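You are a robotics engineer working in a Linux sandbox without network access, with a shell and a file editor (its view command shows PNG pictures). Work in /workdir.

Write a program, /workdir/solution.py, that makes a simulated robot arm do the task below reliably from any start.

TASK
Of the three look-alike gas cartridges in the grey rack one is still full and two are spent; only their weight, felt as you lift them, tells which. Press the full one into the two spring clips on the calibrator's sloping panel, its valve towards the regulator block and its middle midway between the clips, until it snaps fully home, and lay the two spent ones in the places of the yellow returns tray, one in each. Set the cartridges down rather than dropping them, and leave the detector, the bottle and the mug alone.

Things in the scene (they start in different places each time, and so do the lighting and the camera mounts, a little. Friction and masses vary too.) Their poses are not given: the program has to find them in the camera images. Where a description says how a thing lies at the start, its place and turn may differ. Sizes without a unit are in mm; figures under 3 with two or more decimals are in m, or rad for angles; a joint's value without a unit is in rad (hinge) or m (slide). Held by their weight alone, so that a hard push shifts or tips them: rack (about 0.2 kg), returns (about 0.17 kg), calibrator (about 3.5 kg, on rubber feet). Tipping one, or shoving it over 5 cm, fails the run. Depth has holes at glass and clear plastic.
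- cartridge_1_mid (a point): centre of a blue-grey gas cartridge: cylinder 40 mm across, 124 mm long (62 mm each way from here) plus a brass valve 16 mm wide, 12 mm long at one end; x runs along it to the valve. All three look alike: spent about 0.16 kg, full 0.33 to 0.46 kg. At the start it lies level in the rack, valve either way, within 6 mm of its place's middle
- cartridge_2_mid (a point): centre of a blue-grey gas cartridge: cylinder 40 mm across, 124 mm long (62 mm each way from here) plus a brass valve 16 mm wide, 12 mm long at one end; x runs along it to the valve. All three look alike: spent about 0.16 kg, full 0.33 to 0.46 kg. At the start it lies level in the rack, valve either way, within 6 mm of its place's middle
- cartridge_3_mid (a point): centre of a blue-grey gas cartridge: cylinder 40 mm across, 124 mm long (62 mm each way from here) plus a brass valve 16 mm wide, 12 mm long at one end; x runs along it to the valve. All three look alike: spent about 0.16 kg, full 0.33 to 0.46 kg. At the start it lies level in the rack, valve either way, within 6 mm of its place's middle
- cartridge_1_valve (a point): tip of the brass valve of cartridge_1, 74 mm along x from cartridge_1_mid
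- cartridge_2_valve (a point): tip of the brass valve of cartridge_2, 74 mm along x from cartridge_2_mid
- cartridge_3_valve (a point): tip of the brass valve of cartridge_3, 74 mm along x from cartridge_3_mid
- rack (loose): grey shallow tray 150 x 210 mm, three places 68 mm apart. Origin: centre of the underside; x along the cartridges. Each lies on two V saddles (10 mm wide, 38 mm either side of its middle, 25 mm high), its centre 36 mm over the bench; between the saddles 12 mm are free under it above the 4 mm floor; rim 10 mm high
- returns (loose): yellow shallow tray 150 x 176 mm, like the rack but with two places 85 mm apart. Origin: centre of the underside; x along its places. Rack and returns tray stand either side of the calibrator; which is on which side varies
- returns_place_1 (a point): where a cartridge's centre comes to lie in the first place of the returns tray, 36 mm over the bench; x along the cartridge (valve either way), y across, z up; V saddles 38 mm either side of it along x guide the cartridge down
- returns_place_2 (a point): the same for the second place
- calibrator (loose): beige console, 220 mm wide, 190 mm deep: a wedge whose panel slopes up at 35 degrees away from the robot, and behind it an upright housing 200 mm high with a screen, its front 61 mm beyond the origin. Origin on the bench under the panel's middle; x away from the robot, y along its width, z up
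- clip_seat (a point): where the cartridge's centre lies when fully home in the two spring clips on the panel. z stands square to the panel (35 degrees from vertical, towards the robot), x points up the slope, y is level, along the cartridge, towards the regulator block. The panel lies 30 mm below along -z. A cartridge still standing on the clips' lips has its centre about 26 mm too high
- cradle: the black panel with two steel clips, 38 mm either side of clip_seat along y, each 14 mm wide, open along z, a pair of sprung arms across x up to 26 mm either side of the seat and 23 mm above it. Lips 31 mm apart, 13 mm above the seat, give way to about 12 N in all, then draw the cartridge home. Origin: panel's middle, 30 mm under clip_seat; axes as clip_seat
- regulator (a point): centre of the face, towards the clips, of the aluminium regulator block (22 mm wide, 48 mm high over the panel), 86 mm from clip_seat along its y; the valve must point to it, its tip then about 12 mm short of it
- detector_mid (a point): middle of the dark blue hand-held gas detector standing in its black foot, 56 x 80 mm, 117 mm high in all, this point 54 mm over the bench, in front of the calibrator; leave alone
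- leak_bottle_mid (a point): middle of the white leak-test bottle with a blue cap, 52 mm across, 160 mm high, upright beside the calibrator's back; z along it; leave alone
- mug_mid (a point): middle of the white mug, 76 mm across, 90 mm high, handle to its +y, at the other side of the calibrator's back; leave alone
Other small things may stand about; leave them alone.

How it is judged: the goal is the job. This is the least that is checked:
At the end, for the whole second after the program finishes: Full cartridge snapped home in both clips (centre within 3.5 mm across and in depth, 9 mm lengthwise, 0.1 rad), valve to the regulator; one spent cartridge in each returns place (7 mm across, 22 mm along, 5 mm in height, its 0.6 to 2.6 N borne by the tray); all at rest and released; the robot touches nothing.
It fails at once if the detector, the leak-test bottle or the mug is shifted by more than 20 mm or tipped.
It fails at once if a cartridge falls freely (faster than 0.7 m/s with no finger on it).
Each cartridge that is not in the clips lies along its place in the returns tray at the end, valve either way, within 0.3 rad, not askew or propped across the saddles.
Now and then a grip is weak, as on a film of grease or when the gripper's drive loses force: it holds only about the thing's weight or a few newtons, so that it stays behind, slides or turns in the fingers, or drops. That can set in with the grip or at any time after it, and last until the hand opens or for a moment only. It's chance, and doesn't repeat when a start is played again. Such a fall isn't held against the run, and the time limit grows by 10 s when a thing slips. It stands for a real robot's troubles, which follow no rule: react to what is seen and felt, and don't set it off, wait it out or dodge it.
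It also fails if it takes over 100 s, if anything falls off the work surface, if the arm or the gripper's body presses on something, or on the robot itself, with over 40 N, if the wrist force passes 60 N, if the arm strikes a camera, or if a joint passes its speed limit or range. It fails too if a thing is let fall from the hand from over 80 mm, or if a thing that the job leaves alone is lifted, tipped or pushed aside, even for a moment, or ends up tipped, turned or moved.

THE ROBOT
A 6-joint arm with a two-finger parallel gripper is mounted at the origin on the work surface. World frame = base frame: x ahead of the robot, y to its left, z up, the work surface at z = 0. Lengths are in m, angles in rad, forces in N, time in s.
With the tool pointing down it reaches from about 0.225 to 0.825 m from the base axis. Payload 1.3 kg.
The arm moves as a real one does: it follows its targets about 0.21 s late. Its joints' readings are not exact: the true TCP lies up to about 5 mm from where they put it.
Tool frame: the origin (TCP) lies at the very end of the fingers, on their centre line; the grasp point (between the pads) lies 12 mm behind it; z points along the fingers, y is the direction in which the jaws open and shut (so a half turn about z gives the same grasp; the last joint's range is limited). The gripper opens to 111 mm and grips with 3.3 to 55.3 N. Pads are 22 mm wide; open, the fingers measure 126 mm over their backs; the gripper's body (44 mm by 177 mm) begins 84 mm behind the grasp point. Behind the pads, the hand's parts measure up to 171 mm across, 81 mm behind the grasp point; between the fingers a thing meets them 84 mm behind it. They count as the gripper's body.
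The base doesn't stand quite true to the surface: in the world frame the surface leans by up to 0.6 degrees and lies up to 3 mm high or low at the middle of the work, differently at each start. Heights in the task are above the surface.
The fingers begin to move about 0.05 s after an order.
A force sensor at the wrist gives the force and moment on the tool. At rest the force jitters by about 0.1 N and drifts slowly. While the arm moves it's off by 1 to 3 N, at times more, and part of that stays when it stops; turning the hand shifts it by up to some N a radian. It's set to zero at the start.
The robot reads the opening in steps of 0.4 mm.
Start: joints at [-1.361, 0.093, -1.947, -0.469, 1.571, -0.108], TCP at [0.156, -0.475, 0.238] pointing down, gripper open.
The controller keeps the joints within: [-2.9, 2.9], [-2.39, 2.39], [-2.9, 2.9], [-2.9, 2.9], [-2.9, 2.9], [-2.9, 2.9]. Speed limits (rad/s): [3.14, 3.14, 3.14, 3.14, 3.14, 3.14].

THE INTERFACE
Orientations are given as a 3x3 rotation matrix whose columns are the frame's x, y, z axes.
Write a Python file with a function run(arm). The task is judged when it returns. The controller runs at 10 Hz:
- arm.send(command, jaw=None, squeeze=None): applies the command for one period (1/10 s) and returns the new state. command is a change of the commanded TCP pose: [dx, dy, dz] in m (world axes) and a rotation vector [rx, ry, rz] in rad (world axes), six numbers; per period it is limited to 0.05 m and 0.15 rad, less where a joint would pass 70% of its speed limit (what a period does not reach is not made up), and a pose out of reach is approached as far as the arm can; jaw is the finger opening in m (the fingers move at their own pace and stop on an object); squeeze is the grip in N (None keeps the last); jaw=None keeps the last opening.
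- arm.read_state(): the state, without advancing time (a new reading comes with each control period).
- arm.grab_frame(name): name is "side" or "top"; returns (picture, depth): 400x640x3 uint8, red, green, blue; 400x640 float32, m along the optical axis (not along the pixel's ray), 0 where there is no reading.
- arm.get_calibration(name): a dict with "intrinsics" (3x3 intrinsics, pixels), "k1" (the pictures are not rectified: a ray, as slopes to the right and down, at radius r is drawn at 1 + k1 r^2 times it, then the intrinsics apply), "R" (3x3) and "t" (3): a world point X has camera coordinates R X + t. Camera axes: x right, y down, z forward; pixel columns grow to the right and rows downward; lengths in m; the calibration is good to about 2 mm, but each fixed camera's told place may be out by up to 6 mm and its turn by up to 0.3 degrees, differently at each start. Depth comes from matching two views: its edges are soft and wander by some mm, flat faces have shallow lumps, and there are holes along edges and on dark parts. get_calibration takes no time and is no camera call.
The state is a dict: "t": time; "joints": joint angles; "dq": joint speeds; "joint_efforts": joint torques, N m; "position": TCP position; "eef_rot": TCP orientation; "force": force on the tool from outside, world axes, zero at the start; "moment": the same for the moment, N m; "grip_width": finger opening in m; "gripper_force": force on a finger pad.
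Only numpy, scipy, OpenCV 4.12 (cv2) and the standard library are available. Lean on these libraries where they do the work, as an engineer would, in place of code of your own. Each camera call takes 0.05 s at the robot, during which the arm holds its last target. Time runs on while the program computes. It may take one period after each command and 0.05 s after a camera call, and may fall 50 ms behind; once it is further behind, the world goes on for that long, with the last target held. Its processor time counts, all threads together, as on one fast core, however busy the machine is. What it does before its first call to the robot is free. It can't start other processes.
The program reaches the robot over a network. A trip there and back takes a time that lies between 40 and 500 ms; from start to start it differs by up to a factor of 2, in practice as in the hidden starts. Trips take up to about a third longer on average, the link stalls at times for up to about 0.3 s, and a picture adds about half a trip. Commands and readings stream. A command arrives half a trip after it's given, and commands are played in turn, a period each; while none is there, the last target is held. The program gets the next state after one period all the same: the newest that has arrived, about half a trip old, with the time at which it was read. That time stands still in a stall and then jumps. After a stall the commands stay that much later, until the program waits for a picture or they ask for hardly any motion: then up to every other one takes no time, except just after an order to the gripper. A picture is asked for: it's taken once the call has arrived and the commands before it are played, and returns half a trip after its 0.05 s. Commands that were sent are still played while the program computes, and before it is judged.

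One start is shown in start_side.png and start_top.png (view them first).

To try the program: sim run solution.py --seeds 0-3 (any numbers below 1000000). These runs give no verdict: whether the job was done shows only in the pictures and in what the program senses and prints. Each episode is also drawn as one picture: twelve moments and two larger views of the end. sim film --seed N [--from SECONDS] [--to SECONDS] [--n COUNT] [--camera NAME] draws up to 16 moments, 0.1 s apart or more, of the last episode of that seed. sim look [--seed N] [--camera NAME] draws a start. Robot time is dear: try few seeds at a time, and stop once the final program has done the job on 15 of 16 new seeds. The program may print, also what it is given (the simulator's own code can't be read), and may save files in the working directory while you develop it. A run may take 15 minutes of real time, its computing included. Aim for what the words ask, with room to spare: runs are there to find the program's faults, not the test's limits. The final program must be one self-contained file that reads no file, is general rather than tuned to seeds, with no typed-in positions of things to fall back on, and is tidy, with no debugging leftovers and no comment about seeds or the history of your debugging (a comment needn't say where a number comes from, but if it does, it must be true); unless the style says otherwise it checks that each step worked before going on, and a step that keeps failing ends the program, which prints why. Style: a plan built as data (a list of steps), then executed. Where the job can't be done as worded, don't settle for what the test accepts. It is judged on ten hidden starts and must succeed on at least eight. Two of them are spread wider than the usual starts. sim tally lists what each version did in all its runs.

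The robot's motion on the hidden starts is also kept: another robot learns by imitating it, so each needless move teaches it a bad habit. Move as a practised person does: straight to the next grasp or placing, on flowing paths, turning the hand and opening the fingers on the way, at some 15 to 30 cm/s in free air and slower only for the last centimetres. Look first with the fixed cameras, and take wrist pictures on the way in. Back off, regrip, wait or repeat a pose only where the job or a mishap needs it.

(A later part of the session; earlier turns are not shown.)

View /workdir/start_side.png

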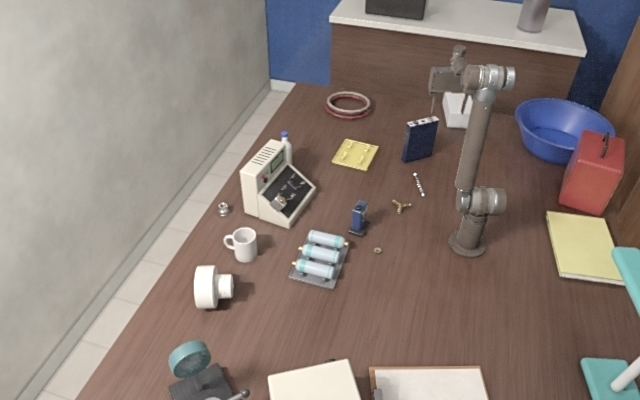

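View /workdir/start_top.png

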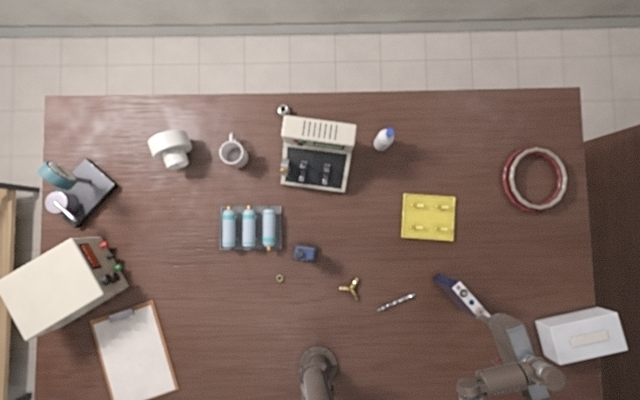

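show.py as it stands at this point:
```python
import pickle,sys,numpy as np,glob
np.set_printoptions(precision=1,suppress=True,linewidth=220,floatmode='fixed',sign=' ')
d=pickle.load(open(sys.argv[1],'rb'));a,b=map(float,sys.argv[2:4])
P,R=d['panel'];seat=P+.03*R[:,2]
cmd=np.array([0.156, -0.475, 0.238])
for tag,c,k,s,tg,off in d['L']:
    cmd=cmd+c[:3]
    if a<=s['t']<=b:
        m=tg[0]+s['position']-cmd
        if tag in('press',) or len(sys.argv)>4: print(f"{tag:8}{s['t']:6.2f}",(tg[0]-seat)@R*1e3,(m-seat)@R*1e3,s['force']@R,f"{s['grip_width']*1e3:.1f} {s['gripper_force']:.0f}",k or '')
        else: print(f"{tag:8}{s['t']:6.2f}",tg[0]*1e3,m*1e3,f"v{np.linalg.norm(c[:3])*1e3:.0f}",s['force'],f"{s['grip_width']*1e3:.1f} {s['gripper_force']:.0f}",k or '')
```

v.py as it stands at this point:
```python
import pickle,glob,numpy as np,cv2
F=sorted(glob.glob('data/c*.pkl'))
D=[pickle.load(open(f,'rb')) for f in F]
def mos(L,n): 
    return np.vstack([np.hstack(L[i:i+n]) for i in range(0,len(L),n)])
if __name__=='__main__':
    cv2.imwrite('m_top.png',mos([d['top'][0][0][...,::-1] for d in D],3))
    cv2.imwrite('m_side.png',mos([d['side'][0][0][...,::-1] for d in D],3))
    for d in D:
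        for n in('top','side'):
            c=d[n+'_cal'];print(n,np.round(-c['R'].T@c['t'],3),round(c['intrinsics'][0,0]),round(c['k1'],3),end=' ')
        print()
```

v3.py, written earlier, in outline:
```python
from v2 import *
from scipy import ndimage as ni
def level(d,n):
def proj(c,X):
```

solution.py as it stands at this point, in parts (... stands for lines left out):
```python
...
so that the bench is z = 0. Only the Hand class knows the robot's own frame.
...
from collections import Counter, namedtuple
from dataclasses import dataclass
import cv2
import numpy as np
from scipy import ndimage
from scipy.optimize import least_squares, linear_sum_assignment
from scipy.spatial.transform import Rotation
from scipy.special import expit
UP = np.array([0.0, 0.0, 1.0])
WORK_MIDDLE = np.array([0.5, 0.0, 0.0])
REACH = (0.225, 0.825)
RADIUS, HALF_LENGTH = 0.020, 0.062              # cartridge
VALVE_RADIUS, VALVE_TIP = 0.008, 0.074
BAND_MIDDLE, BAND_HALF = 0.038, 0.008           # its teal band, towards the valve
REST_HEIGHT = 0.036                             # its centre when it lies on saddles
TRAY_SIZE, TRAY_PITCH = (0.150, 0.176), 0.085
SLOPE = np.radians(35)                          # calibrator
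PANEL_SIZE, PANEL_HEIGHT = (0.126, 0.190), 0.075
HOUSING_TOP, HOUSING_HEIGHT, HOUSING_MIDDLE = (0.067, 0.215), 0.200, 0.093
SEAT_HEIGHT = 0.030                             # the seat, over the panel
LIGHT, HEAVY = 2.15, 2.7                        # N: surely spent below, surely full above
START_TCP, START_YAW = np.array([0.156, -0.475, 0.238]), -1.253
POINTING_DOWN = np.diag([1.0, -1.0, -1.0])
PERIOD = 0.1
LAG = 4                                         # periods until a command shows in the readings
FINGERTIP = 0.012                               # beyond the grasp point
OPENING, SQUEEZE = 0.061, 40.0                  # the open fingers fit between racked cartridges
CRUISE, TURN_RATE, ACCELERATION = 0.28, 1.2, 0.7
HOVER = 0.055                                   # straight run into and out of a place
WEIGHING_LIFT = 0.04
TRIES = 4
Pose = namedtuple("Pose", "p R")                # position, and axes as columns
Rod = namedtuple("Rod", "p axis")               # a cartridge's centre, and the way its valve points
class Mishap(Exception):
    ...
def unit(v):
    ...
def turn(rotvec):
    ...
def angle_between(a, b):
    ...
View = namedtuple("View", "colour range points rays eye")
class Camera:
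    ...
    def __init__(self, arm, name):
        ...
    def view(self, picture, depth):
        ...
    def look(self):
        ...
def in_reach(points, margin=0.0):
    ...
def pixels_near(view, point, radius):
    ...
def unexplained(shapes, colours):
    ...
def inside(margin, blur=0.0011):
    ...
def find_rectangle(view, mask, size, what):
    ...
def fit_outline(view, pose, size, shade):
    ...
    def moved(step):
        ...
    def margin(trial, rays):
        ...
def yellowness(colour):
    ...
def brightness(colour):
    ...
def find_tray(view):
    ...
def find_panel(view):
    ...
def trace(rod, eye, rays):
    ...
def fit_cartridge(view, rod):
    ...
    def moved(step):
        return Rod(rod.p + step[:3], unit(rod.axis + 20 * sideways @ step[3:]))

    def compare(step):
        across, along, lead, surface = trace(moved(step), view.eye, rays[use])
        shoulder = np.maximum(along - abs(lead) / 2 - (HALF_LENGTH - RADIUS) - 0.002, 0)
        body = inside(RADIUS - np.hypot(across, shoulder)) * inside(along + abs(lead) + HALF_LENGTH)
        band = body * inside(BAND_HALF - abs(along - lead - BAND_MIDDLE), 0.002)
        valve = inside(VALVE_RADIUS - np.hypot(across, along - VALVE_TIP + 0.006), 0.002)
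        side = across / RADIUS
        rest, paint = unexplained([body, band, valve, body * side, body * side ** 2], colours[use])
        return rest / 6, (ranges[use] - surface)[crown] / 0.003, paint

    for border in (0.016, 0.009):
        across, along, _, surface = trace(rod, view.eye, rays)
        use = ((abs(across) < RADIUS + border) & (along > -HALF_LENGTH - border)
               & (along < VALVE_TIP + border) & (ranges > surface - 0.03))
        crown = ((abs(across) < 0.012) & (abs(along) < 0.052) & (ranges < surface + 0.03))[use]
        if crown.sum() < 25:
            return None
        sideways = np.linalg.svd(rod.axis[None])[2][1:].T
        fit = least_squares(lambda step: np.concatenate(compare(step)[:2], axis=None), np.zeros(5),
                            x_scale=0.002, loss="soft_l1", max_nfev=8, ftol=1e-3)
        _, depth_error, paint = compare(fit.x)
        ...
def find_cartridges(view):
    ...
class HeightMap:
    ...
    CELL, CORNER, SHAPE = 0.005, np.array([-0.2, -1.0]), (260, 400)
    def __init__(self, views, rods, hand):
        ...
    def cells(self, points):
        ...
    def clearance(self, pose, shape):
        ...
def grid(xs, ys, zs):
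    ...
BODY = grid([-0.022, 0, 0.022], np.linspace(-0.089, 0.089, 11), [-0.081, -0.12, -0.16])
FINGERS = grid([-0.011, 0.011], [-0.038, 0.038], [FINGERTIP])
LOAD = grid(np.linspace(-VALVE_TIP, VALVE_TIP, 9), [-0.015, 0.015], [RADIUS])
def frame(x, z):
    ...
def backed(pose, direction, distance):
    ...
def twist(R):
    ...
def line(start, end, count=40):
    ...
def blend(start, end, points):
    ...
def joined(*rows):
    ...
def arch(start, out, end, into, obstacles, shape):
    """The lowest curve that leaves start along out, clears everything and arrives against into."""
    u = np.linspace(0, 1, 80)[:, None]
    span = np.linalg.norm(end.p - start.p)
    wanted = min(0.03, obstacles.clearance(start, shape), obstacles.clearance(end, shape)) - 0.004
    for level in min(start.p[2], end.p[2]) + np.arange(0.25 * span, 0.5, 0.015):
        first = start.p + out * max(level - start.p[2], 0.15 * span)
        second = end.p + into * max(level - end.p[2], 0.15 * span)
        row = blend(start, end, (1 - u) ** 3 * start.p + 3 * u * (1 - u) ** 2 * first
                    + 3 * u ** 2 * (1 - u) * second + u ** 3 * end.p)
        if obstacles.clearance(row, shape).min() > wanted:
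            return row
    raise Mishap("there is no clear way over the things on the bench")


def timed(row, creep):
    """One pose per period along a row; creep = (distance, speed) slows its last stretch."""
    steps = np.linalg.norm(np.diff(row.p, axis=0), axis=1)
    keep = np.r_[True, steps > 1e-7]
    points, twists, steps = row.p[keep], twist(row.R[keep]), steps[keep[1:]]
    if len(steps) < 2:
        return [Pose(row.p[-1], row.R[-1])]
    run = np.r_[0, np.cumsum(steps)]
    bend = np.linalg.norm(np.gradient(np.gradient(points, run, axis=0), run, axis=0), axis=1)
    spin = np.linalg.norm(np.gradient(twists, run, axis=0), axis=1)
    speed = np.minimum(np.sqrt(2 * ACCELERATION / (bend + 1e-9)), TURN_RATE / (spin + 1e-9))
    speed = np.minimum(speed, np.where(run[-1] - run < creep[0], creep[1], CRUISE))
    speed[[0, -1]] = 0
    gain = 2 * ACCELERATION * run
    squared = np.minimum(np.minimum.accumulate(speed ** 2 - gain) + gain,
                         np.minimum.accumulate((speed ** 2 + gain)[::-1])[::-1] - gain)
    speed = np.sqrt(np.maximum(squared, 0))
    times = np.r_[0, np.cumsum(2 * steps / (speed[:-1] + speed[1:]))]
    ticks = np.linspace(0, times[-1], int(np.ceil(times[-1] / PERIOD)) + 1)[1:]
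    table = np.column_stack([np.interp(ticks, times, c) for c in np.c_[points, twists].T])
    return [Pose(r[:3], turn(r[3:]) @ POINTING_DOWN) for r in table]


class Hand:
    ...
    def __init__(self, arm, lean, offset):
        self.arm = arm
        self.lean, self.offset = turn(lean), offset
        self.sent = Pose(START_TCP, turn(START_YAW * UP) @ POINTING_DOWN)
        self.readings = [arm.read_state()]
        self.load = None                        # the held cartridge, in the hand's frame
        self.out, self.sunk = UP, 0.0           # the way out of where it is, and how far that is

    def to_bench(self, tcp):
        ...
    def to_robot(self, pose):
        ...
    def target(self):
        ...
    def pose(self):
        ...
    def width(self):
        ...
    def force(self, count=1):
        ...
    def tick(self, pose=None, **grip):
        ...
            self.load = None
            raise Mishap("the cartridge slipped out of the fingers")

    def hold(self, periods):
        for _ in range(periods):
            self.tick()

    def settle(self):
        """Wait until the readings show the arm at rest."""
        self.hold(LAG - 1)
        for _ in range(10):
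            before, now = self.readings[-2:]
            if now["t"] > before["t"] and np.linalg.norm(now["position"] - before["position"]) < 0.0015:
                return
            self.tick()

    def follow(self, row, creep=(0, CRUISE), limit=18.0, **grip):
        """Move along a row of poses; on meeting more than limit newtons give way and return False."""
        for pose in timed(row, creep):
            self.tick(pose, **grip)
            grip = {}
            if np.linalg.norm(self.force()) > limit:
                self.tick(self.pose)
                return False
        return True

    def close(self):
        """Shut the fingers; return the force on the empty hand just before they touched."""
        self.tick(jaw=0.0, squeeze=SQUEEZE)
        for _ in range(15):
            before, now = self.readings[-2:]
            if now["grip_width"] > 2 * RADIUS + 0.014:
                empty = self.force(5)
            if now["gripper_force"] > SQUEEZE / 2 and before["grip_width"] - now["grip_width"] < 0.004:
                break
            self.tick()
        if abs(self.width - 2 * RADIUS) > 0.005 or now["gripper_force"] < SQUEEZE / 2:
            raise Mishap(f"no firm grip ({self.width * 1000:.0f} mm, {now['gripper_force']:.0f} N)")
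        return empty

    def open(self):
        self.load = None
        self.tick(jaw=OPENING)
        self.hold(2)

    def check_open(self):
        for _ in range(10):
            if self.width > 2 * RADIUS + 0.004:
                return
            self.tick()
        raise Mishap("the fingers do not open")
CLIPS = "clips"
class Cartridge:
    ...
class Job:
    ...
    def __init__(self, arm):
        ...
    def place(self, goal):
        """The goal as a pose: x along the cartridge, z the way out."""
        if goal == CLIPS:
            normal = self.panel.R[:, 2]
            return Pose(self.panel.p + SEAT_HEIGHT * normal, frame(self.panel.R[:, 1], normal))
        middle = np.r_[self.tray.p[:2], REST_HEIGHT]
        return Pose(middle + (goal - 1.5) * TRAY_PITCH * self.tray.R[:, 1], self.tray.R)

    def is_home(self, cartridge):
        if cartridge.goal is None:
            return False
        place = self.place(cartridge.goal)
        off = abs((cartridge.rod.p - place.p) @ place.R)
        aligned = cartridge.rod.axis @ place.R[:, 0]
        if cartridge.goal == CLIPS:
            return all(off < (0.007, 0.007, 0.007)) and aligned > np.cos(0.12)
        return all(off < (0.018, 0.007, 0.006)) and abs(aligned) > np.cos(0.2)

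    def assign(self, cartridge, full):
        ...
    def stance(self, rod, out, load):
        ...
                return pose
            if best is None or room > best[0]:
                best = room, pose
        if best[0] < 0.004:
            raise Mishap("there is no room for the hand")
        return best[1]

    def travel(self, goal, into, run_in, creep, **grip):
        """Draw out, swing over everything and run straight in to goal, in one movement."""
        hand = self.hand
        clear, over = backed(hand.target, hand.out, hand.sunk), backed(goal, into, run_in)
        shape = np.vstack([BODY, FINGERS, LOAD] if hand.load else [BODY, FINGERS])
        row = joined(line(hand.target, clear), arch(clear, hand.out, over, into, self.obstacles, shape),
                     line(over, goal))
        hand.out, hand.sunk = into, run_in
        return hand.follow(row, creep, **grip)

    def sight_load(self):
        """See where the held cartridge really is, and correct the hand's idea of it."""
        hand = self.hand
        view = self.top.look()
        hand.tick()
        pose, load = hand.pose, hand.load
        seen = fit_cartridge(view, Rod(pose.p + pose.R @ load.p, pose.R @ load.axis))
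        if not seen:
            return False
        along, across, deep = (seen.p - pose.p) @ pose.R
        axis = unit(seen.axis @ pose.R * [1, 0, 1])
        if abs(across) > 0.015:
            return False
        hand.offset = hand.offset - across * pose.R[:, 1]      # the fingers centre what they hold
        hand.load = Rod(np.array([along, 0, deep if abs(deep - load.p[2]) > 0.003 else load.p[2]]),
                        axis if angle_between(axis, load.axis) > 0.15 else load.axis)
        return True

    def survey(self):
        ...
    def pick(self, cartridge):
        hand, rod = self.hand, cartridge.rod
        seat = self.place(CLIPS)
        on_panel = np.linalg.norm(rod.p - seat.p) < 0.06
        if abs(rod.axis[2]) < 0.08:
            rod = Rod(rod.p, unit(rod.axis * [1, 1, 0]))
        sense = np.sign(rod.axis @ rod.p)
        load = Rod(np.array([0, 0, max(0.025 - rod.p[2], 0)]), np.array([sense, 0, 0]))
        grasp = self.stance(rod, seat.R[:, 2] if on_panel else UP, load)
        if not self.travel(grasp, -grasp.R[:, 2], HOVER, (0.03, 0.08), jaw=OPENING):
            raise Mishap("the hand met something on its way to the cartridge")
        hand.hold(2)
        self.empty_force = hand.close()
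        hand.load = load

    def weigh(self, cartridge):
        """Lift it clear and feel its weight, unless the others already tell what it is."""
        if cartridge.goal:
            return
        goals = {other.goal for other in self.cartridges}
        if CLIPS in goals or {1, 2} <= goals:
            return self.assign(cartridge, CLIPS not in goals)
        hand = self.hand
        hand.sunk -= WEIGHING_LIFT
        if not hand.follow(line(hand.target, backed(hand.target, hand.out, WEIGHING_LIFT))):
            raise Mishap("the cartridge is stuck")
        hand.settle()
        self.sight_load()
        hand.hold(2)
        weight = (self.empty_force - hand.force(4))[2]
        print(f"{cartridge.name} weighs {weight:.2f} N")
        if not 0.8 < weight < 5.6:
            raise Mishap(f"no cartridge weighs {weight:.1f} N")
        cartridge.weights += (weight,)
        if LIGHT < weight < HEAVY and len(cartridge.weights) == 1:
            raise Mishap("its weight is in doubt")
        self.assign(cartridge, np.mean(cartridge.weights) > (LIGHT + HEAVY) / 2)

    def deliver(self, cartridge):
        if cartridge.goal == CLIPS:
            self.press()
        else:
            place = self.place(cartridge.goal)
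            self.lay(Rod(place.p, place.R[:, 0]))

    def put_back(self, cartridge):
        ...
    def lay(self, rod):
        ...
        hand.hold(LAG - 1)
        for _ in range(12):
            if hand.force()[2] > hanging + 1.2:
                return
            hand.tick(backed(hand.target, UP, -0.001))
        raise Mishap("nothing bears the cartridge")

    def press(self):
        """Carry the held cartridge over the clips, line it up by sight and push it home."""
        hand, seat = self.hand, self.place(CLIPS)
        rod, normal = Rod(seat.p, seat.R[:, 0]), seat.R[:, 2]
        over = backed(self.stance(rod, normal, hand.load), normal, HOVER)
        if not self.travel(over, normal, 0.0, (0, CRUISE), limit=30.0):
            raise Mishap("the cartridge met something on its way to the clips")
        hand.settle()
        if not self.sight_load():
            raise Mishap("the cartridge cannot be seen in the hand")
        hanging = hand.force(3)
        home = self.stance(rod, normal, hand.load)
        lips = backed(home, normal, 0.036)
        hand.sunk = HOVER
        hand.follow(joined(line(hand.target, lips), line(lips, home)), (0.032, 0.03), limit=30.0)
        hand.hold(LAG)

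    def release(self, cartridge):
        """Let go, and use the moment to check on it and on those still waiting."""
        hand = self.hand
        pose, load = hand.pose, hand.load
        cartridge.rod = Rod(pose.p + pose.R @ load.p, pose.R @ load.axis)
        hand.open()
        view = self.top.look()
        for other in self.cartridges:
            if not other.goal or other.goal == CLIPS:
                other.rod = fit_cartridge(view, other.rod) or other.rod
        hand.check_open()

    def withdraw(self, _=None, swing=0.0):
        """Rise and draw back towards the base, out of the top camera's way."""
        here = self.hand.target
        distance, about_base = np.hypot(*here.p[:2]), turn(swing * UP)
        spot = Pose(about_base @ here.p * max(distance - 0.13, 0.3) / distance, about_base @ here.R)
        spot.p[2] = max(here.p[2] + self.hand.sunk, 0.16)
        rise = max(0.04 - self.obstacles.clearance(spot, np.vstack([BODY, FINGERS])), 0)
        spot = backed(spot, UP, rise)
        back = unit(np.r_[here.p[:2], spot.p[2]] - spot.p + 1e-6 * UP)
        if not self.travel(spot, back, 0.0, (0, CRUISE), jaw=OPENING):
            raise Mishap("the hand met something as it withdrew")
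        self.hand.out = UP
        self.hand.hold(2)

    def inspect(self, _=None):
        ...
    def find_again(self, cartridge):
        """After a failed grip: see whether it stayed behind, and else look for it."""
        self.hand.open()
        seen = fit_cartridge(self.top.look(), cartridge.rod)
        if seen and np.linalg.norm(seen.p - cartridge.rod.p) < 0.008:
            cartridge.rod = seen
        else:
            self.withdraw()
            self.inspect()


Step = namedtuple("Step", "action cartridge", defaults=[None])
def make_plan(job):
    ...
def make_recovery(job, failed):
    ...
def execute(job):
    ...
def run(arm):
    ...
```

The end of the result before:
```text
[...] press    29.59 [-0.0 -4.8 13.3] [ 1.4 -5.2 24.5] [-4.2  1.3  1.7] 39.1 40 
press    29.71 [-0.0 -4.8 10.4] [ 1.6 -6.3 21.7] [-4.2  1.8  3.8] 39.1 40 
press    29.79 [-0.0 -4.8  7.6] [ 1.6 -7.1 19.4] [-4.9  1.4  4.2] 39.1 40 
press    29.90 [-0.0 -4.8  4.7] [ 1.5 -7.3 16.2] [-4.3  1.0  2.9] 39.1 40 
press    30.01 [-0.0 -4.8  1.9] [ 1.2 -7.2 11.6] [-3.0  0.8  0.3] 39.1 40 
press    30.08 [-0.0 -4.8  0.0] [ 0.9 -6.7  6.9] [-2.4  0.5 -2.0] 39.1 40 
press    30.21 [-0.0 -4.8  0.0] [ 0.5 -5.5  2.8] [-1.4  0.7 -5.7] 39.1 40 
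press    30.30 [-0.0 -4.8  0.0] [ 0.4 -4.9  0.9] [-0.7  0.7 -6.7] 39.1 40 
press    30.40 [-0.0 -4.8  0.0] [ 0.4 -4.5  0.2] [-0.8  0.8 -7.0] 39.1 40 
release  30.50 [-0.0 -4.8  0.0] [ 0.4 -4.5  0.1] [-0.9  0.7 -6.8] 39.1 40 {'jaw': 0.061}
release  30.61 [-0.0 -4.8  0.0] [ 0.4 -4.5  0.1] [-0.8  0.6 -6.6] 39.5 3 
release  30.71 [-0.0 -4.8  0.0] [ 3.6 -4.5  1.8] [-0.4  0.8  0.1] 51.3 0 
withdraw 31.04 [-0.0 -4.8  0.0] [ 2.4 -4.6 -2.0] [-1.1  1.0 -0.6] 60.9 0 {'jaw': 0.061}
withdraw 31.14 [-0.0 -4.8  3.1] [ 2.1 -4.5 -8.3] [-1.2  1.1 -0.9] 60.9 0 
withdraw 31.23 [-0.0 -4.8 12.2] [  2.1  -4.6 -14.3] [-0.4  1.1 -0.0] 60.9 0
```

```bash
cd /workdir; python3 show.py log/r220119996.pkl 2.6 5.2; python3 show.py log/r220119996.pkl 13.4 16.4; cat > t5.py <<'E'
import pickle,sys
from solution import *
from v import mos
from v3 import proj
class A:
    def __init__(s,d):s.d=d
    def get_calibration(s,n):return s.d['cal'][n]
    def grab_frame(s,n):return [f for f in s.d['F'] if f[1]==n][0][2]
def pix(T,X):
    return np.unravel_index(np.argmax(T.rays.astype(float)@unit(X-T.eye)),(400,640))
if __name__=='__main__':
  L=[]
  for fn in sys.argv[1:]:
    d=pickle.load(open(fn,'rb'));T=Camera(A(d),'top')
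    for tag,n,f,i in d['F']:
        if tag!='sight_load':continue
        p,R=d['L'][i][4];v=T.view(*f);r,c=pix(T,p)
        im=cv2.resize(f[0][r-40:r+40,c-40:c+40,::-1],None,fx=5,fy=5,interpolation=cv2.INTER_CUBIC)
        z=cv2.applyColorMap(np.nan_to_num(np.clip(v.points[r-40:r+40,c-40:c+40,2]/.3*255,0,255)).astype('u1'),cv2.COLORMAP_TURBO)
        L.append(np.vstack([im,cv2.resize(z,None,fx=5,fy=5,interpolation=0)]))
  while len(L)%3:L.append(L[0]*0)
  cv2.imwrite('a.png',mos(L,3))
E
python3 t5.py log/r220119996.pkl log/r220120892.pkl
```

View /workdir/a.png

```text
pick      2.67 [ 373.5 -341.4   45.9] [ 379.0 -342.3   82.2] v8 [ 0.5  0.7 -0.3] 60.9 0 
pick      2.77 [ 373.5 -341.4   38.4] [ 379.1 -342.6   68.5] v3 [ 0.1  0.8  0.0] 60.9 0 
pick      2.88 [ 373.5 -341.4   35.2] [ 377.9 -342.2   55.4] v0 [ 0.2  1.1 -0.7] 60.9 0 
pick      2.98 [ 373.5 -341.4   35.2] [ 376.6 -341.3   46.3] v0 [-0.2  0.8 -0.9] 60.9 0 
pick      3.07 [ 373.5 -341.4   35.2] [ 375.8 -340.8   40.9] v0 [ 0.1  0.8 -0.8] 60.9 0 {'jaw': 0.0, 'squeeze': 40.0}
pick      3.17 [ 373.5 -341.4   35.2] [ 375.4 -340.6   37.9] v0 [ 0.4  0.7 -0.7] 60.9 0 
pick      3.27 [ 373.5 -341.4   35.2] [ 375.2 -340.5   36.7] v0 [ 0.5  0.8 -0.7] 51.3 0 
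pick      3.38 [ 373.5 -341.4   35.2] [ 373.5 -343.7   37.2] v0 [ 1.0  0.1  0.2] 39.1 40 
pick      3.48 [ 373.5 -341.4   35.2] [ 373.0 -343.9   37.0] v0 [-0.0  0.1  1.9] 39.1 40 
weigh     3.57 [ 373.5 -341.4   35.2] [ 373.0 -343.7   33.4] v3 [ 0.4 -0.9  0.1] 39.1 12 
weigh     3.66 [ 373.5 -341.4   38.4] [ 372.8 -343.5   26.8] v10 [ 0.4 -1.4  0.1] 39.1 10 
weigh     3.78 [ 373.5 -341.4   48.0] [ 372.7 -343.1   21.8] v14 [ 0.1 -1.2  0.2] 39.1 10 
weigh     3.85 [ 373.5 -341.4   62.4] [ 372.1 -342.2   26.1] v10 [ 1.0 -1.7 -0.2] 39.1 10 
weigh     3.98 [ 373.5 -341.4   72.0] [ 370.6 -336.4   36.6] v3 [-0.2  1.4 -3.8] 39.1 40 
weigh     4.08 [ 373.5 -341.4   75.2] [ 370.9 -335.8   49.8] v0 [ 0.3  1.1 -2.3] 39.1 40 
weigh     4.17 [ 373.5 -341.4   75.2] [ 370.4 -336.6   58.7] v0 [ 0.1  1.0 -2.3] 39.1 40 
weigh     4.28 [ 373.5 -341.4   75.2] [ 371.3 -339.1   67.5] v0 [ 0.8  0.8 -1.9] 39.1 40 
weigh     4.38 [ 373.5 -341.4   75.2] [ 372.0 -340.2   71.6] v0 [ 0.3  0.8 -1.9] 39.1 40 
weigh     4.47 [ 373.5 -341.4   75.2] [ 372.4 -340.7   73.4] v0 [ 0.2  0.7 -2.3] 39.1 40 
weigh     4.58 [ 373.5 -341.4   75.2] [ 373.0 -340.8   74.4] v0 [ 0.5  0.8 -2.3] 39.1 40 
sight_load  4.93 [ 373.5 -341.4   75.2] [ 373.7 -341.2   75.5] v0 [ 0.2  0.8 -2.3] 39.1 40 
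weigh     5.02 [ 373.8 -335.6   75.2] [ 374.0 -335.4   75.6] v0 [ 0.2  0.8 -2.3] 39.1 40 
weigh     5.13 [ 373.8 -335.6   75.2] [ 374.0 -335.4   75.6] v0 [ 0.3  0.8 -2.3] 39.1 40 
pick     13.40 [ 372.0 -273.9   86.1] [ 370.1 -244.4  154.4] v16 [ 0.5  0.3 -0.4] 60.9 0 
pick     13.50 [ 372.0 -273.9   70.6] [ 367.9 -263.5  128.3] v9 [-1.9 -1.1 -1.0] 60.9 0 
pick     13.58 [ 372.0 -273.9   61.3] [ 371.6 -271.0  112.0] v8 [ 0.1  0.2 -0.4] 60.9 0 
pick     13.69 [ 372.0 -273.9   53.4] [ 370.8 -276.2   93.3] v8 [ 0.5  0.5 -1.6] 60.9 0 
pick     13.79 [ 372.0 -273.9   45.6] [ 370.6 -278.1   80.5] v8 [ 0.6  0.5 -0.8] 60.9 0 
pick     13.87 [ 372.0 -273.9   37.9] [ 370.9 -278.3   68.6] v3 [ 0.6  0.8 -0.9] 60.9 0 
pick     13.99 [ 372.0 -273.9   34.4] [ 370.9 -278.7   54.2] v0 [ 0.6  0.7 -0.5] 60.9 0 
pick     14.09 [ 372.0 -273.9   34.4] [ 370.8 -278.2   46.2] v0 [ 0.4  0.9 -0.5] 60.9 0 
pick     14.19 [ 372.0 -273.9   34.4] [ 370.5 -277.5   40.3] v0 [ 0.8  0.6 -0.2] 60.9 0 {'jaw': 0.0, 'squeeze': 40.0}
pick     14.29 [ 372.0 -273.9   34.4] [ 370.4 -277.1   37.4] v0 [ 0.2  0.9 -0.5] 60.9 0 
pick     14.38 [ 372.0 -273.9   34.4] [ 370.9 -276.2   36.2] v0 [ 0.1  0.7 -0.5] 52.4 0 
pick     14.48 [ 372.0 -273.9   34.4] [ 373.5 -271.9   35.1] v0 [-0.3  2.3 -0.1] 39.1 40 
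pick     14.58 [ 372.0 -273.9   34.4] [ 373.8 -271.5   35.2] v0 [ 0.3  1.4 -1.1] 39.1 40 
weigh    14.68 [ 372.0 -273.9   34.4] [ 374.0 -271.6   31.7] v3 [-0.0  1.1 -0.5] 39.1 40 
weigh    14.78 [ 372.0 -273.9   37.7] [ 373.8 -271.6   25.3] v10 [ 0.4  1.0 -0.9] 39.1 40 
weigh    14.88 [ 372.0 -273.9   47.3] [ 373.6 -271.6   20.6] v14 [ 0.5  0.7 -1.2] 39.1 40 
weigh    14.99 [ 372.0 -273.9   61.6] [ 372.1 -271.1   25.6] v10 [ 0.9  0.1 -1.2] 39.1 40 
weigh    15.10 [ 372.0 -273.9   71.2] [ 367.7 -270.9   37.4] v3 [-0.2  0.5 -2.7] 39.1 40 
weigh    15.20 [ 372.0 -273.9   74.4] [ 367.0 -272.9   51.4] v0 [ 0.2  0.4 -3.0] 39.1 40 
weigh    15.29 [ 372.0 -273.9   74.4] [ 366.4 -274.3   60.1] v0 [-0.3  0.7 -2.5] 39.1 40 
weigh    15.38 [ 372.0 -273.9   74.4] [ 367.6 -274.4   66.4] v0 [ 0.7  0.4 -2.0] 39.1 40 
weigh    15.49 [ 372.0 -273.9   74.4] [ 369.1 -274.7   70.8] v0 [ 0.4  0.7 -2.2] 39.1 40 
weigh    15.53 [ 372.0 -273.9   74.4] [ 369.3 -274.8   71.8] v0 [ 0.2  0.8 -2.4] 39.1 40 
sight_load 15.97 [ 372.0 -273.9   74.4] [ 371.7 -274.2   74.7] v0 [ 0.1  0.7 -2.5] 39.1 40 
weigh    16.07 [ 371.8 -278.9   74.5] [ 371.8 -279.0   74.8] v0 [-0.0  0.6 -2.6] 39.1 40 
weigh    16.18 [ 371.8 -278.9   74.5] [ 372.0 -278.9   74.9] v0 [-0.0  0.7 -2.4] 39.1 40 
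lay      16.27 [ 371.8 -278.9   74.5] [ 372.0 -278.8   71.6] v3 [-0.0  0.7 -2.4] 39.1 40 
lay      16.39 [ 371.8 -278.9   77.8] [ 371.9 -278.7   64.9] v10 [ 0.0  0.7 -2.5] 39.1 40
```

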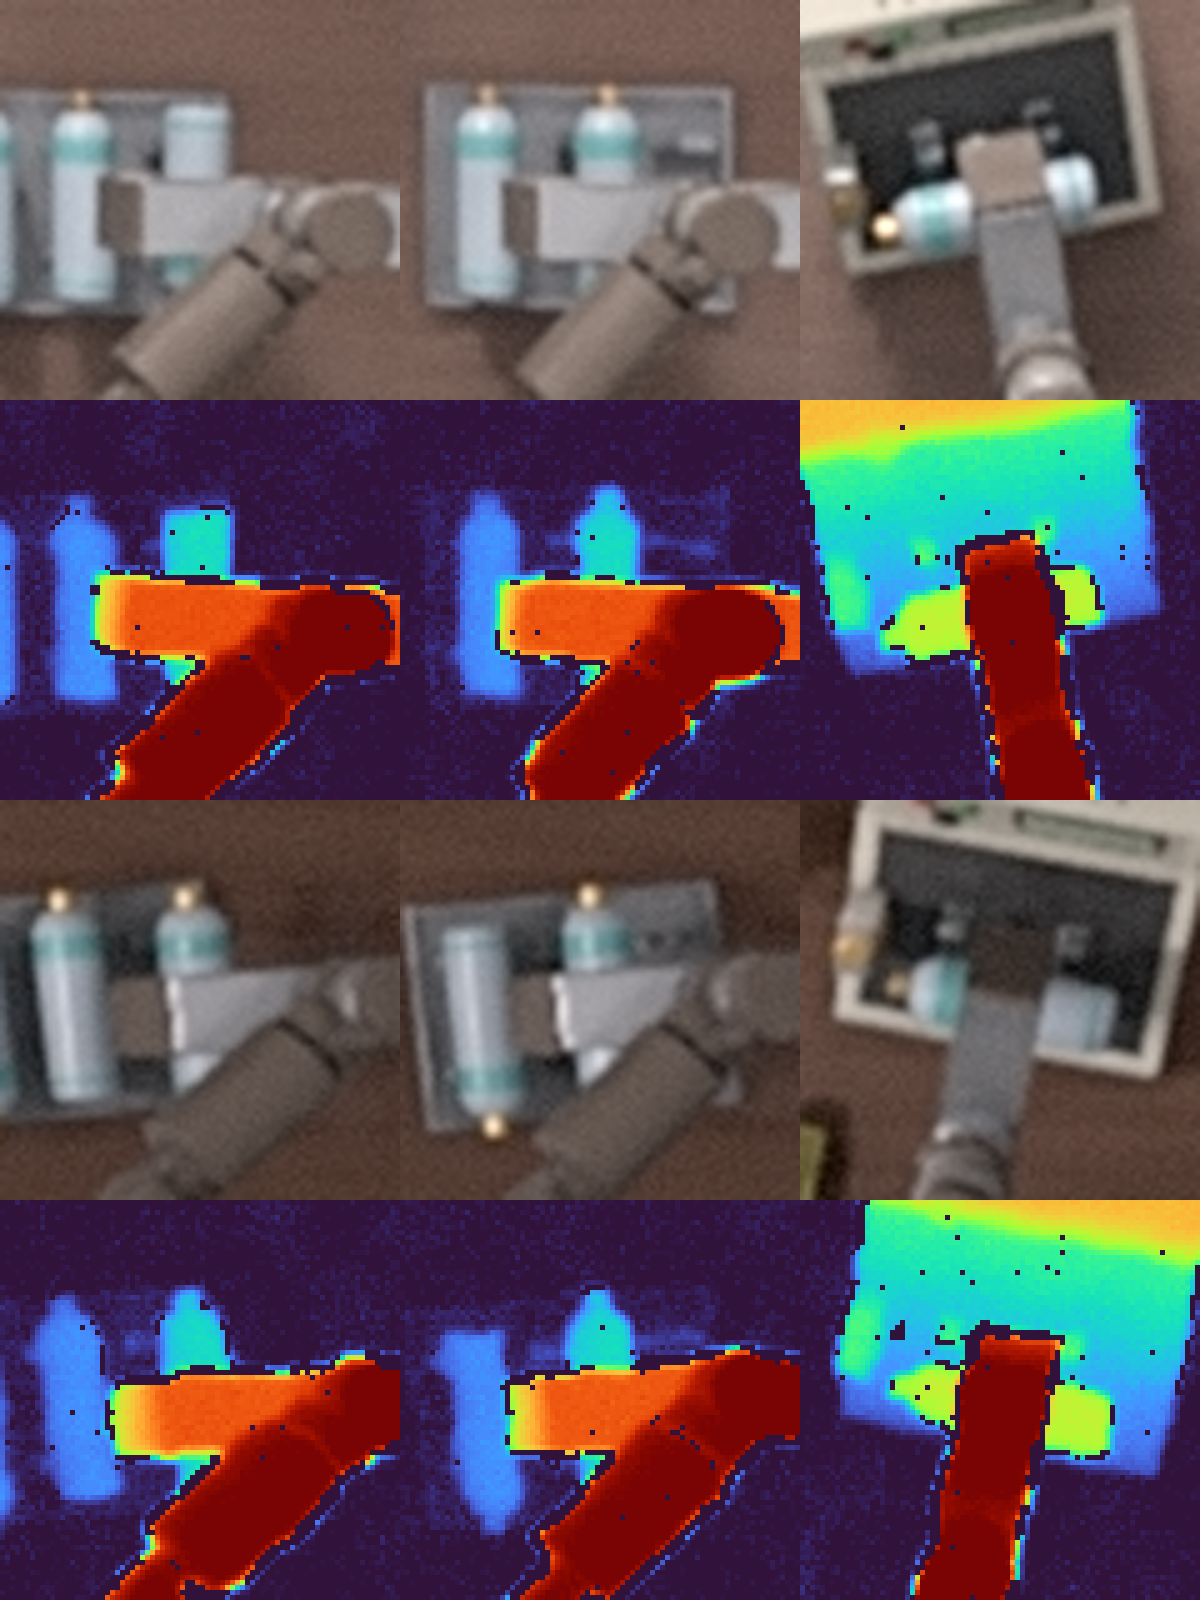

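```bash
cd /workdir; cat > ed.py <<'E'
s=open('solution.py').read()
def rep(a,b):
    global s
    assert s.count(a)==1,(s.count(a),a)
    s=s.replace(a,b)
def between(a,b,new):
    global s
    i=s.index(a);j=s.index(b,i) if b else len(s);s=s[:i]+new+s[j:]
def save(): open('solution.py','w').write(s)
E
python3 - <<'E'
from ed import *
rep("2.15, 2.7 ","2.35, 2.75")
rep('''        crown = ((abs(across) < 0.012) & (abs(along) < 0.052) & (ranges < surface + 0.03))[use]
        if crown.sum() < 25:
            return None
        sideways = np.linalg.svd(rod.axis[None])[2][1:].T
        fit = least_squares(lambda step: np.concatenate(compare(step)[:2], axis=None), np.zeros(5),
                            x_scale=0.002, loss="soft_l1", max_nfev=8, ftol=1e-3)
''','''        crown = ((abs(across) < 0.012) & (abs(along) < 0.054) & (ranges < surface + 0.03))[use]
        if crown.sum() < 25:
            return None
        # The axis is free to swing only if the hand hides neither end.
        both_ends = all((side * along[use][crown] > 0.015).sum() > 20 for side in (-1, 1))
        swings = np.linalg.svd(rod.axis[None])[2][1:3 if both_ends else 1]
        fit = least_squares(lambda step: np.concatenate(compare(step)[:2], axis=None),
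                            np.zeros(3 + len(swings)), x_scale=0.002, loss="soft_l1", max_nfev=8,
                            ftol=1e-3)
''')
rep("20 * sideways @ step[3:]","20 * step[3:] @ swings")
rep("np.sqrt(2 * ACCELERATION / (bend","np.sqrt(ACCELERATION / (bend")
rep('''        row = blend(start, end, (1 - u) ** 3 * start.p + 3 * u * (1 - u) ** 2 * first
                    + 3 * u ** 2 * (1 - u) * second + u ** 3 * end.p)
''','''        points = ((1 - u) ** 3 * start.p + 3 * u * (1 - u) ** 2 * first
                  + 3 * u ** 2 * (1 - u) * second + u ** 3 * end.p)
        radii = np.hypot(points[:, :1], points[:, 1:2])
        points[:, :2] *= np.maximum(min(REACH[0] + 0.02, radii[0, 0], radii[-1, 0]) / radii, 1)
        row = blend(start, end, points)
''')
rep("        self.out, self.sunk = UP, 0.0           # the way out of where it is, and how far that is\n","")
between("    def settle","    def follow",'''    def settle(self):
        """Wait until the arm has arrived; if it never does, carry on from where it is."""
        for _ in range(15):
            self.tick()
            if np.linalg.norm(self.pose.p - self.target.p) < 0.003:
                return
        self.sent = self.to_robot(self.pose)

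''')
between("    def close","    def open",'''    def close(self):
        """Shut the fingers; return the force on the empty hand just before they touched."""
        empty = self.force(5)
        self.tick(jaw=0.0, squeeze=SQUEEZE)
        for _ in range(20):
            self.tick()
            before, now = self.readings[-2:]
            if now["grip_width"] > 2 * RADIUS + 0.014:
                empty = self.force(5)
            elif now["t"] > before["t"] and before["grip_width"] - now["grip_width"] < 0.001:
                break
        self.check_grip()
        return empty

    def check_grip(self):
        squeeze = self.readings[-1]["gripper_force"]
        if abs(self.width - 2 * RADIUS) > 0.005 or squeeze < SQUEEZE / 2:
            raise Mishap(f"no firm grip ({self.width * 1000:.0f} mm, {squeeze:.0f} N)")

''')
between("    def travel","    def sight_load",'''    def way_out(self):
        """The direction and distance in which the hand gets clear of where it is."""
        here, seat = self.hand.target, self.place(CLIPS)
        if np.linalg.norm(here.p - seat.p) < HOVER + 0.01:
            up, depth = seat.R[:, 2], HOVER - (here.p - seat.p) @ seat.R[:, 2]
        else:
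            up, depth = UP, REST_HEIGHT + HOVER - here.p[2]
        return up if self.hand.load else -here.R[:, 2], max(depth, 0.0)

    def travel(self, goal, into, run_in, creep=(0, CRUISE), **options):
        """Draw out, swing over everything and run straight in to goal, in one movement."""
        hand, here = self.hand, self.hand.target
        if (np.linalg.norm(np.cross(goal.p - here.p, into)) < 0.008
                and np.linalg.norm(twist(goal.R) - twist(here.R)) < 0.15):
            return hand.follow(line(here, goal), creep, **options)
        out, depth = self.way_out()
        clear, over = backed(here, out, depth), backed(goal, into, run_in)
        shape = np.vstack([BODY, FINGERS, LOAD] if hand.load else [BODY, FINGERS])
        swing = arch(clear, out, over, into, self.obstacles, shape)
        return hand.follow(joined(line(here, clear), swing, line(over, goal)), creep, **options)

''')
rep("        sense = np.sign(rod.axis @ rod.p)\n","""        if not in_reach(rod.p):
            raise Mishap("it lies out of reach")
        sense = np.sign(rod.axis @ (unit(rod.p) + [1, 0, 0]))   # the grasp that winds the wrist least
""")
rep('''        hand.sunk -= WEIGHING_LIFT
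        if not hand.follow(line(hand.target, backed(hand.target, hand.out, WEIGHING_LIFT))):''','''        if not hand.follow(line(hand.target, backed(hand.target, self.way_out()[0], WEIGHING_LIFT))):''')
rep('''        weight = (self.empty''','''        hand.check_grip()
        weight = (self.empty''')
rep("            self.press()","            self.press(cartridge)")
rep("def press(self)","def press(self, cartridge)")
rep("0.0, (0, CRUISE), limit=30.0","0.0, limit=30.0")
between("        hanging = hand.force(3)","    def release",'''        hanging, first = hand.force(3), len(hand.readings)
        home = self.stance(rod, normal, hand.load)
        mouth = backed(home, normal, 0.036)
        hand.follow(joined(line(hand.target, mouth), line(mouth, home)), (0.032, 0.03), limit=30.0)
        hand.hold(LAG)
        # A snap is a push that builds up on the lips and then gives way.
        push = np.array([reading["force"] - hanging for reading in hand.readings[first:]]) @ normal
        if (np.maximum.accumulate(push) - push).max() < 4.0:
            cartridge.rod = Rod(seat.p + LIP_HEIGHT * normal, rod.axis)
            hand.load = None
            raise Mishap("the clips did not snap")

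''')
rep('''
LIGHT,''','''
LIP_HEIGHT = 0.026                              # a cartridge standing on the lips, over the seat
LIGHT,''')
rep('''        hand.check_open()
''','''        hand.check_open()
        if cartridge.goal == CLIPS and self.on_panel(cartridge.rod) and not self.is_home(cartridge):
            raise Mishap("it is not home in the clips")
''')
rep('''        seat = self.place(CLIPS)
        on_panel = np.linalg.norm(rod.p - seat.p) < 0.06
''','')
rep("seat.R[:, 2] if on_panel else UP","self.panel.R[:, 2] if self.on_panel(rod) else UP")
rep('''    def is_home''','''    def on_panel(self, thing):
        return np.linalg.norm(thing.p - self.place(CLIPS).p) < HOVER + 0.01

    def is_home''')
rep("        if np.linalg.norm(here.p - seat.p) < HOVER + 0.01:","        if self.on_panel(here):")
rep("max(here.p[2] + self.hand.sunk, 0.16)","max(here.p[2] + self.way_out()[1], 0.16)")
rep("0.0, (0, CRUISE), jaw=OPENING","0.0, jaw=OPENING")
rep("        self.hand.out = UP\n","")
rep('''        self.hand.open()
        seen''','''        self.hand.open()
        self.hand.settle()
        seen''')
save()
E
cat > summ.py <<'E'
import pickle,sys,numpy as np
np.set_printoptions(precision=1,suppress=True,linewidth=220,floatmode='fixed',sign=' ')
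for fn in sys.argv[1:]:
    d=pickle.load(open(fn,'rb'));L=d['L'];P,R=d['panel'];cmd=np.array([0.156,-0.475,0.238])+np.cumsum([l[1][:3] for l in L],0)
    e=np.array([l[3]['position'] for l in L])-cmd;F=np.array([l[3]['force'] for l in L]);o=[]
    for i,l in enumerate(L):
        if l[2].get('jaw')==0 and i+6<len(L):
            y=l[3]['eef_rot'][:,1];o.append(f"[{e[i-1]@y*1e3:+.1f} {e[i+5]@y*1e3:+.1f} F{(F[i+5]-F[i])@y:+.1f}]")
        if l[0]=='release' and L[i-1][0]=='press':
            k=max(j for j in range(i) if L[j][0]=='sight_load');dF=(F[k:i+1]-F[k])@R
            o.append(f"PRESS e{e[i]@R*1e3} F{dF[-1]} pk{dF[:,2].max():.1f} lat{dF[np.argmax(dF[:,2]),0]:.1f}")
        if l[0]=='release' and L[i-1][0]=='lay':
            y=l[3]['eef_rot'][:,1];o.append(f"(z{l[4][0][2]*1e3:.0f} {e[i]@y*1e3:+.1f} F{F[i-6:i+3,2].max()-F[i+3,2]:.0f})")
    print(fn[-8:],' '.join(o),'weak',[round(l[3]['t'],1) for l in L if l[0] in('lay','press','weigh') and l[3]['gripper_force']<30][::3])
E
cat > go.sh <<'E'
cat solution.py dbg_tail.py $2 > dbg.py; sim run dbg.py --seeds $1 > out.txt; grep -v -e "printed:" -e drawn out.txt | sed 's/  peaks (forces.*limit)://; s/Done: the.*/DONE/'; python3 summ.py $(grep -o "/workdir/log/r[0-9]*.pkl" out.txt)
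E
bash go.sh 2-9
```

```text
seed 2: ran (33.87 s, 0.23 s of it while the program computed)
 {'wrist_N': 10.13, 'joint_speed': 0.27}
      5.4 sight True [ -2.  -10.7  -0. ] [-0.5  0.   0. ] [-100.    0.    0.]
    cartridge 1 weighs 1.62 N
      16.7 sight True [-0.2 -1.1 -0. ] [-0.1  0.   0. ] [100.   0.   0.]
    cartridge 2 weighs 4.24 N
      20.0 sight True [-4.2  0.7 -3. ] [-12.   0.   0.] [100.   0.   0.]
      32.1 cartridge 1 2 [ 6.2 -1.8 -1.4] [-99.9  -0.1   3.7]
      32.1 cartridge 2 clips [ 2.   1.3 -1.9] [100.   -1.4   1.3]
      32.1 cartridge 3 1 [ 4.1 -0.2 -1.7] [100.   -0.2  -0.8]
    DONE
    /workdir/log/r220298747.pkl
seed 3: ran (33.56 s, 0.23 s of it while the program computed)
 {'wrist_N': 8.88, 'joint_speed': 0.31}
      5.0 sight True [ 0.3  2.2 -0. ] [0.5 0.  0. ] [100.   0.   0.]
    cartridge 1 weighs 1.54 N
      16.1 sight True [0.  0.1 0. ] [-1.2  0.   0. ] [-100.    0.    0.]
    cartridge 2 weighs 1.68 N
      28.1 sight True [0.7 0.  0.5] [-1.4  0.   0. ] [100.   0.   0.]
      31.9 cartridge 1 2 [ 5.5  0.3 -2.1] [100.    0.5   0.9]
      31.9 cartridge 2 1 [ 6.7 -0.5  0.2] [-100.     1.3   -1.6]
      31.9 cartridge 3 clips [ 1.3  1.5 -2.4] [99.9 -3.2  3.6]
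    DONE
    /workdir/log/r220298489.pkl
seed 4: ran (34.18 s, 0.23 s of it while the program computed)
 {'wrist_N': 11.73, 'joint_speed': 0.45}
      5.2 sight True [ 0.   0.3 -0. ] [0.5 0.  0. ] [100.   0.   0.]
    cartridge 1 weighs 1.76 N
      16.6 sight True [ 0.1  0.7 -0. ] [1.1 0.  0. ] [100.   0.   0.]
    cartridge 2 weighs 1.83 N
      28.8 sight True [ 5.4 -0.9  3.8] [2.6 0.  0. ] [-100.    0.    0.]
      32.5 cartridge 1 2 [ 8.7  0.7 -0.7] [100.    2.4  -1.4]
      32.5 cartridge 2 1 [ 6.9  1.1 -1.7] [99.9  1.8 -2.8]
      32.5 cartridge 3 clips [-1.8  1.7 -1.9] [100.   -1.3   1.5]
    DONE
    /workdir/log/r220300926.pkl
seed 5: ran (34.81 s, 0.21 s of it while the program computed)
 {'wrist_N': 7.49, 'joint_speed': 0.28}
      6.8 sight True [-0.1 -0.7  0. ] [-0.4  0.   0. ] [100.   0.   0.]
    cartridge 1 weighs 1.77 N
      17.4 sight True [ 0.2  1.  -0. ] [-1.2  0.   0. ] [100.   0.   0.]
    cartridge 2 weighs 1.81 N
      29.6 sight True [ 0.5 -0.   0.4] [-2.2  0.   0. ] [-100.    0.    0.]
      33.3 cartridge 1 1 [-5.2 -1.6 -2.2] [100.   -0.9  -0.6]
      33.3 cartridge 2 2 [-3.7 -2.  -1. ] [100.   -0.3   1.1]
      33.3 cartridge 3 clips [ 0.8  0.3 -1.7] [99.9 -1.   3. ]
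    DONE
    /workdir/log/r220301105.pkl
seed 6: ran (35.33 s, 0.17 s of it while the program computed)
 {'wrist_N': 9.42, 'joint_speed': 0.53}
      6.6 sight True [ 0.   0.5 -0. ] [-0.1  0.   0. ] [-100.    0.    0.]
    cartridge 1 weighs 1.78 N
      17.4 sight True [0.5 7.1 0. ] [3.1 0.  5.3] [100.   0.   0.]
    cartridge 2 weighs 1.59 N
      30.1 sight True [ 3.4 -0.1  2.4] [12.2  0.  -3.3] [100.   0.   0.]
      33.8 cartridge 1 1 [ 3.2 -1.3  0.4] [-100.    -0.9   -1.3]
      33.8 cartridge 2 2 [ 0.5 -2.5 -1.2] [100.   -0.2   1.2]
      33.8 cartridge 3 clips [-1.2  2.2 -0.8] [100.   -0.7  -0.3]
    DONE
    /workdir/log/r220358055.pkl
seed 7: ran (32.71 s, 0.18 s of it while the program computed)
 {'wrist_N': 10.92, 'joint_speed': 0.29}
      5.0 sight True [ 0.  -0.2  0. ] [-0.8  0.   0. ] [-100.    0.    0.]
    cartridge 1 weighs 1.62 N
      16.2 sight False [0. 0. 0.] [0. 0. 0.] [100.   0.   0.]
    cartridge 2 weighs 1.72 N
      27.5 sight True [ 3.8 -0.4  2.6] [-3.4  0.   0. ] [100.   0.   0.]
      31.2 cartridge 1 2 [ 4.7 -0.7 -1.4] [-100.     1.4    2.7]
      31.2 cartridge 2 1 [ 2.   0.3 -0.6] [100.    1.2  -0.9]
      31.2 cartridge 3 clips [ 1.2  1.5 -0.5] [99.9 -2.3  3. ]
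    DONE
    /workdir/log/r220350962.pkl
seed 8: ran (35.92 s, 0.26 s of it while the program computed)
 {'wrist_N': 8.09, 'joint_speed': 0.53}
      6.8 sight True [ 0.3  6.4 -1.1] [-1.8  0.   3.2] [100.   0.   0.]
    cartridge 1 weighs 1.81 N
      18.0 sight True [0.2 2.8 0. ] [-0.2  0.   0. ] [-100.    0.    0.]
    cartridge 2 weighs 1.64 N
      30.6 sight True [3.3 0.4 2.3] [1.5 0.  0. ] [100.   0.   0.]
      34.3 cartridge 1 1 [-3.2 -3.  -0.7] [100.   -1.9  -0.7]
      34.3 cartridge 2 2 [-4.2 -2.9 -1.1] [-100.     1.6    1.2]
      34.3 cartridge 3 clips [ 0.7  1.5 -2.2] [100.   -2.1   1.8]
    DONE
    /workdir/log/r220360290.pkl
seed 9: ran (34.4 s, 0.17 s of it while the program computed)
 {'wrist_N': 7.86, 'joint_speed': 0.5}
      6.9 sight True [-1.9 11.9 -0. ] [-5.1  0.   0. ] [100.   0.   0.]
    cartridge 1 weighs 4.27 N
      10.2 sight True [-0.9 -0.1 -0.7] [4.7 0.  3.3] [100.   0.   0.]
      32.8 cartridge 1 clips [-0.3  0.6 -1.3] [100.   -0.9   2.2]
      32.8 cartridge 2 1 [-13.4  -0.3   0.7] [100.    1.3   1.5]
      32.8 cartridge 3 2 [-10.5  -1.3  -0.4] [-100.    -0.9   -1.3]
    DONE
    /workdir/log/r220367923.pkl
8 run
8747.pkl [-1.2 +6.1 F+2.1] (z31 -2.8 F4) [+0.1 -2.1 F-0.6] PRESS e[-0.3  1.4  2.0] F[-5.8 -1.2  8.9] pk8.9 lat-5.8 [+2.9 -3.3 F+0.1] (z32 -2.1 F3) weak []
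8489.pkl [-1.0 -2.3 F-3.3] (z35 -2.3 F7) [-0.0 -1.1 F+0.1] (z34 -2.2 F9) [+1.0 -0.6 F-0.2] PRESS e[-0.9  0.1 -0.0] F[-4.3  0.2 -1.6] pk8.7 lat-4.4 weak []
0926.pkl [-3.1 -0.3 F-0.7] (z32 -2.3 F4) [+1.3 -0.8 F+0.2] (z30 -2.0 F8) [+2.6 +0.3 F-0.3] PRESS e[-2.5  0.1 -0.8] F[-6.0  0.4 -2.9] pk8.3 lat-5.4 weak []
1105.pkl [-1.5 -0.2 F+0.9] (z32 -1.6 F5) [+0.2 -0.8 F-0.6] (z35 -0.6 F6) [+0.2 -0.5 F+0.5] PRESS e[ 0.2 -0.1  0.7] F[-2.1 -0.3  1.5] pk8.0 lat-2.9 weak []
8055.pkl [-4.6 +1.0 F+0.8] (z31 +0.8 F4) [-4.1 +1.5 F+0.4] (z37 +3.1 F2) [-0.6 +2.7 F+1.9] PRESS e[-1.4 -0.7 -0.3] F[-4.8 -0.4 -2.2] pk8.1 lat-4.9 weak [18.1]
0962.pkl [-0.8 -1.3 F-1.1] (z34 -1.8 F1) [+1.7 -2.0 F-1.2] (z35 -2.2 F0) [+0.7 -2.3 F-0.9] PRESS e[-2.0  1.1 -0.5] F[-6.8  0.2 -3.0] pk8.4 lat-5.9 weak []
0290.pkl [-7.3 -3.6 F-1.6] (z33 +0.9 F6) [-2.7 -0.8 F+0.2] (z31 +2.5 F5) [-3.7 +0.5 F+1.7] PRESS e[-0.7  0.3 -0.2] F[-3.0  0.1 -2.7] pk8.1 lat-3.7 weak []
7923.pkl [-3.3 +0.1 F+0.4] PRESS e[-0.1 -0.7  0.1] F[ 0.6 -1.0 -3.7] pk8.4 lat-2.7 [+4.2 +0.4 F+1.6] (z35 +4.0 F7) [+2.6 +2.0 F+1.1] (z35 +2.1 F6) weak []
```

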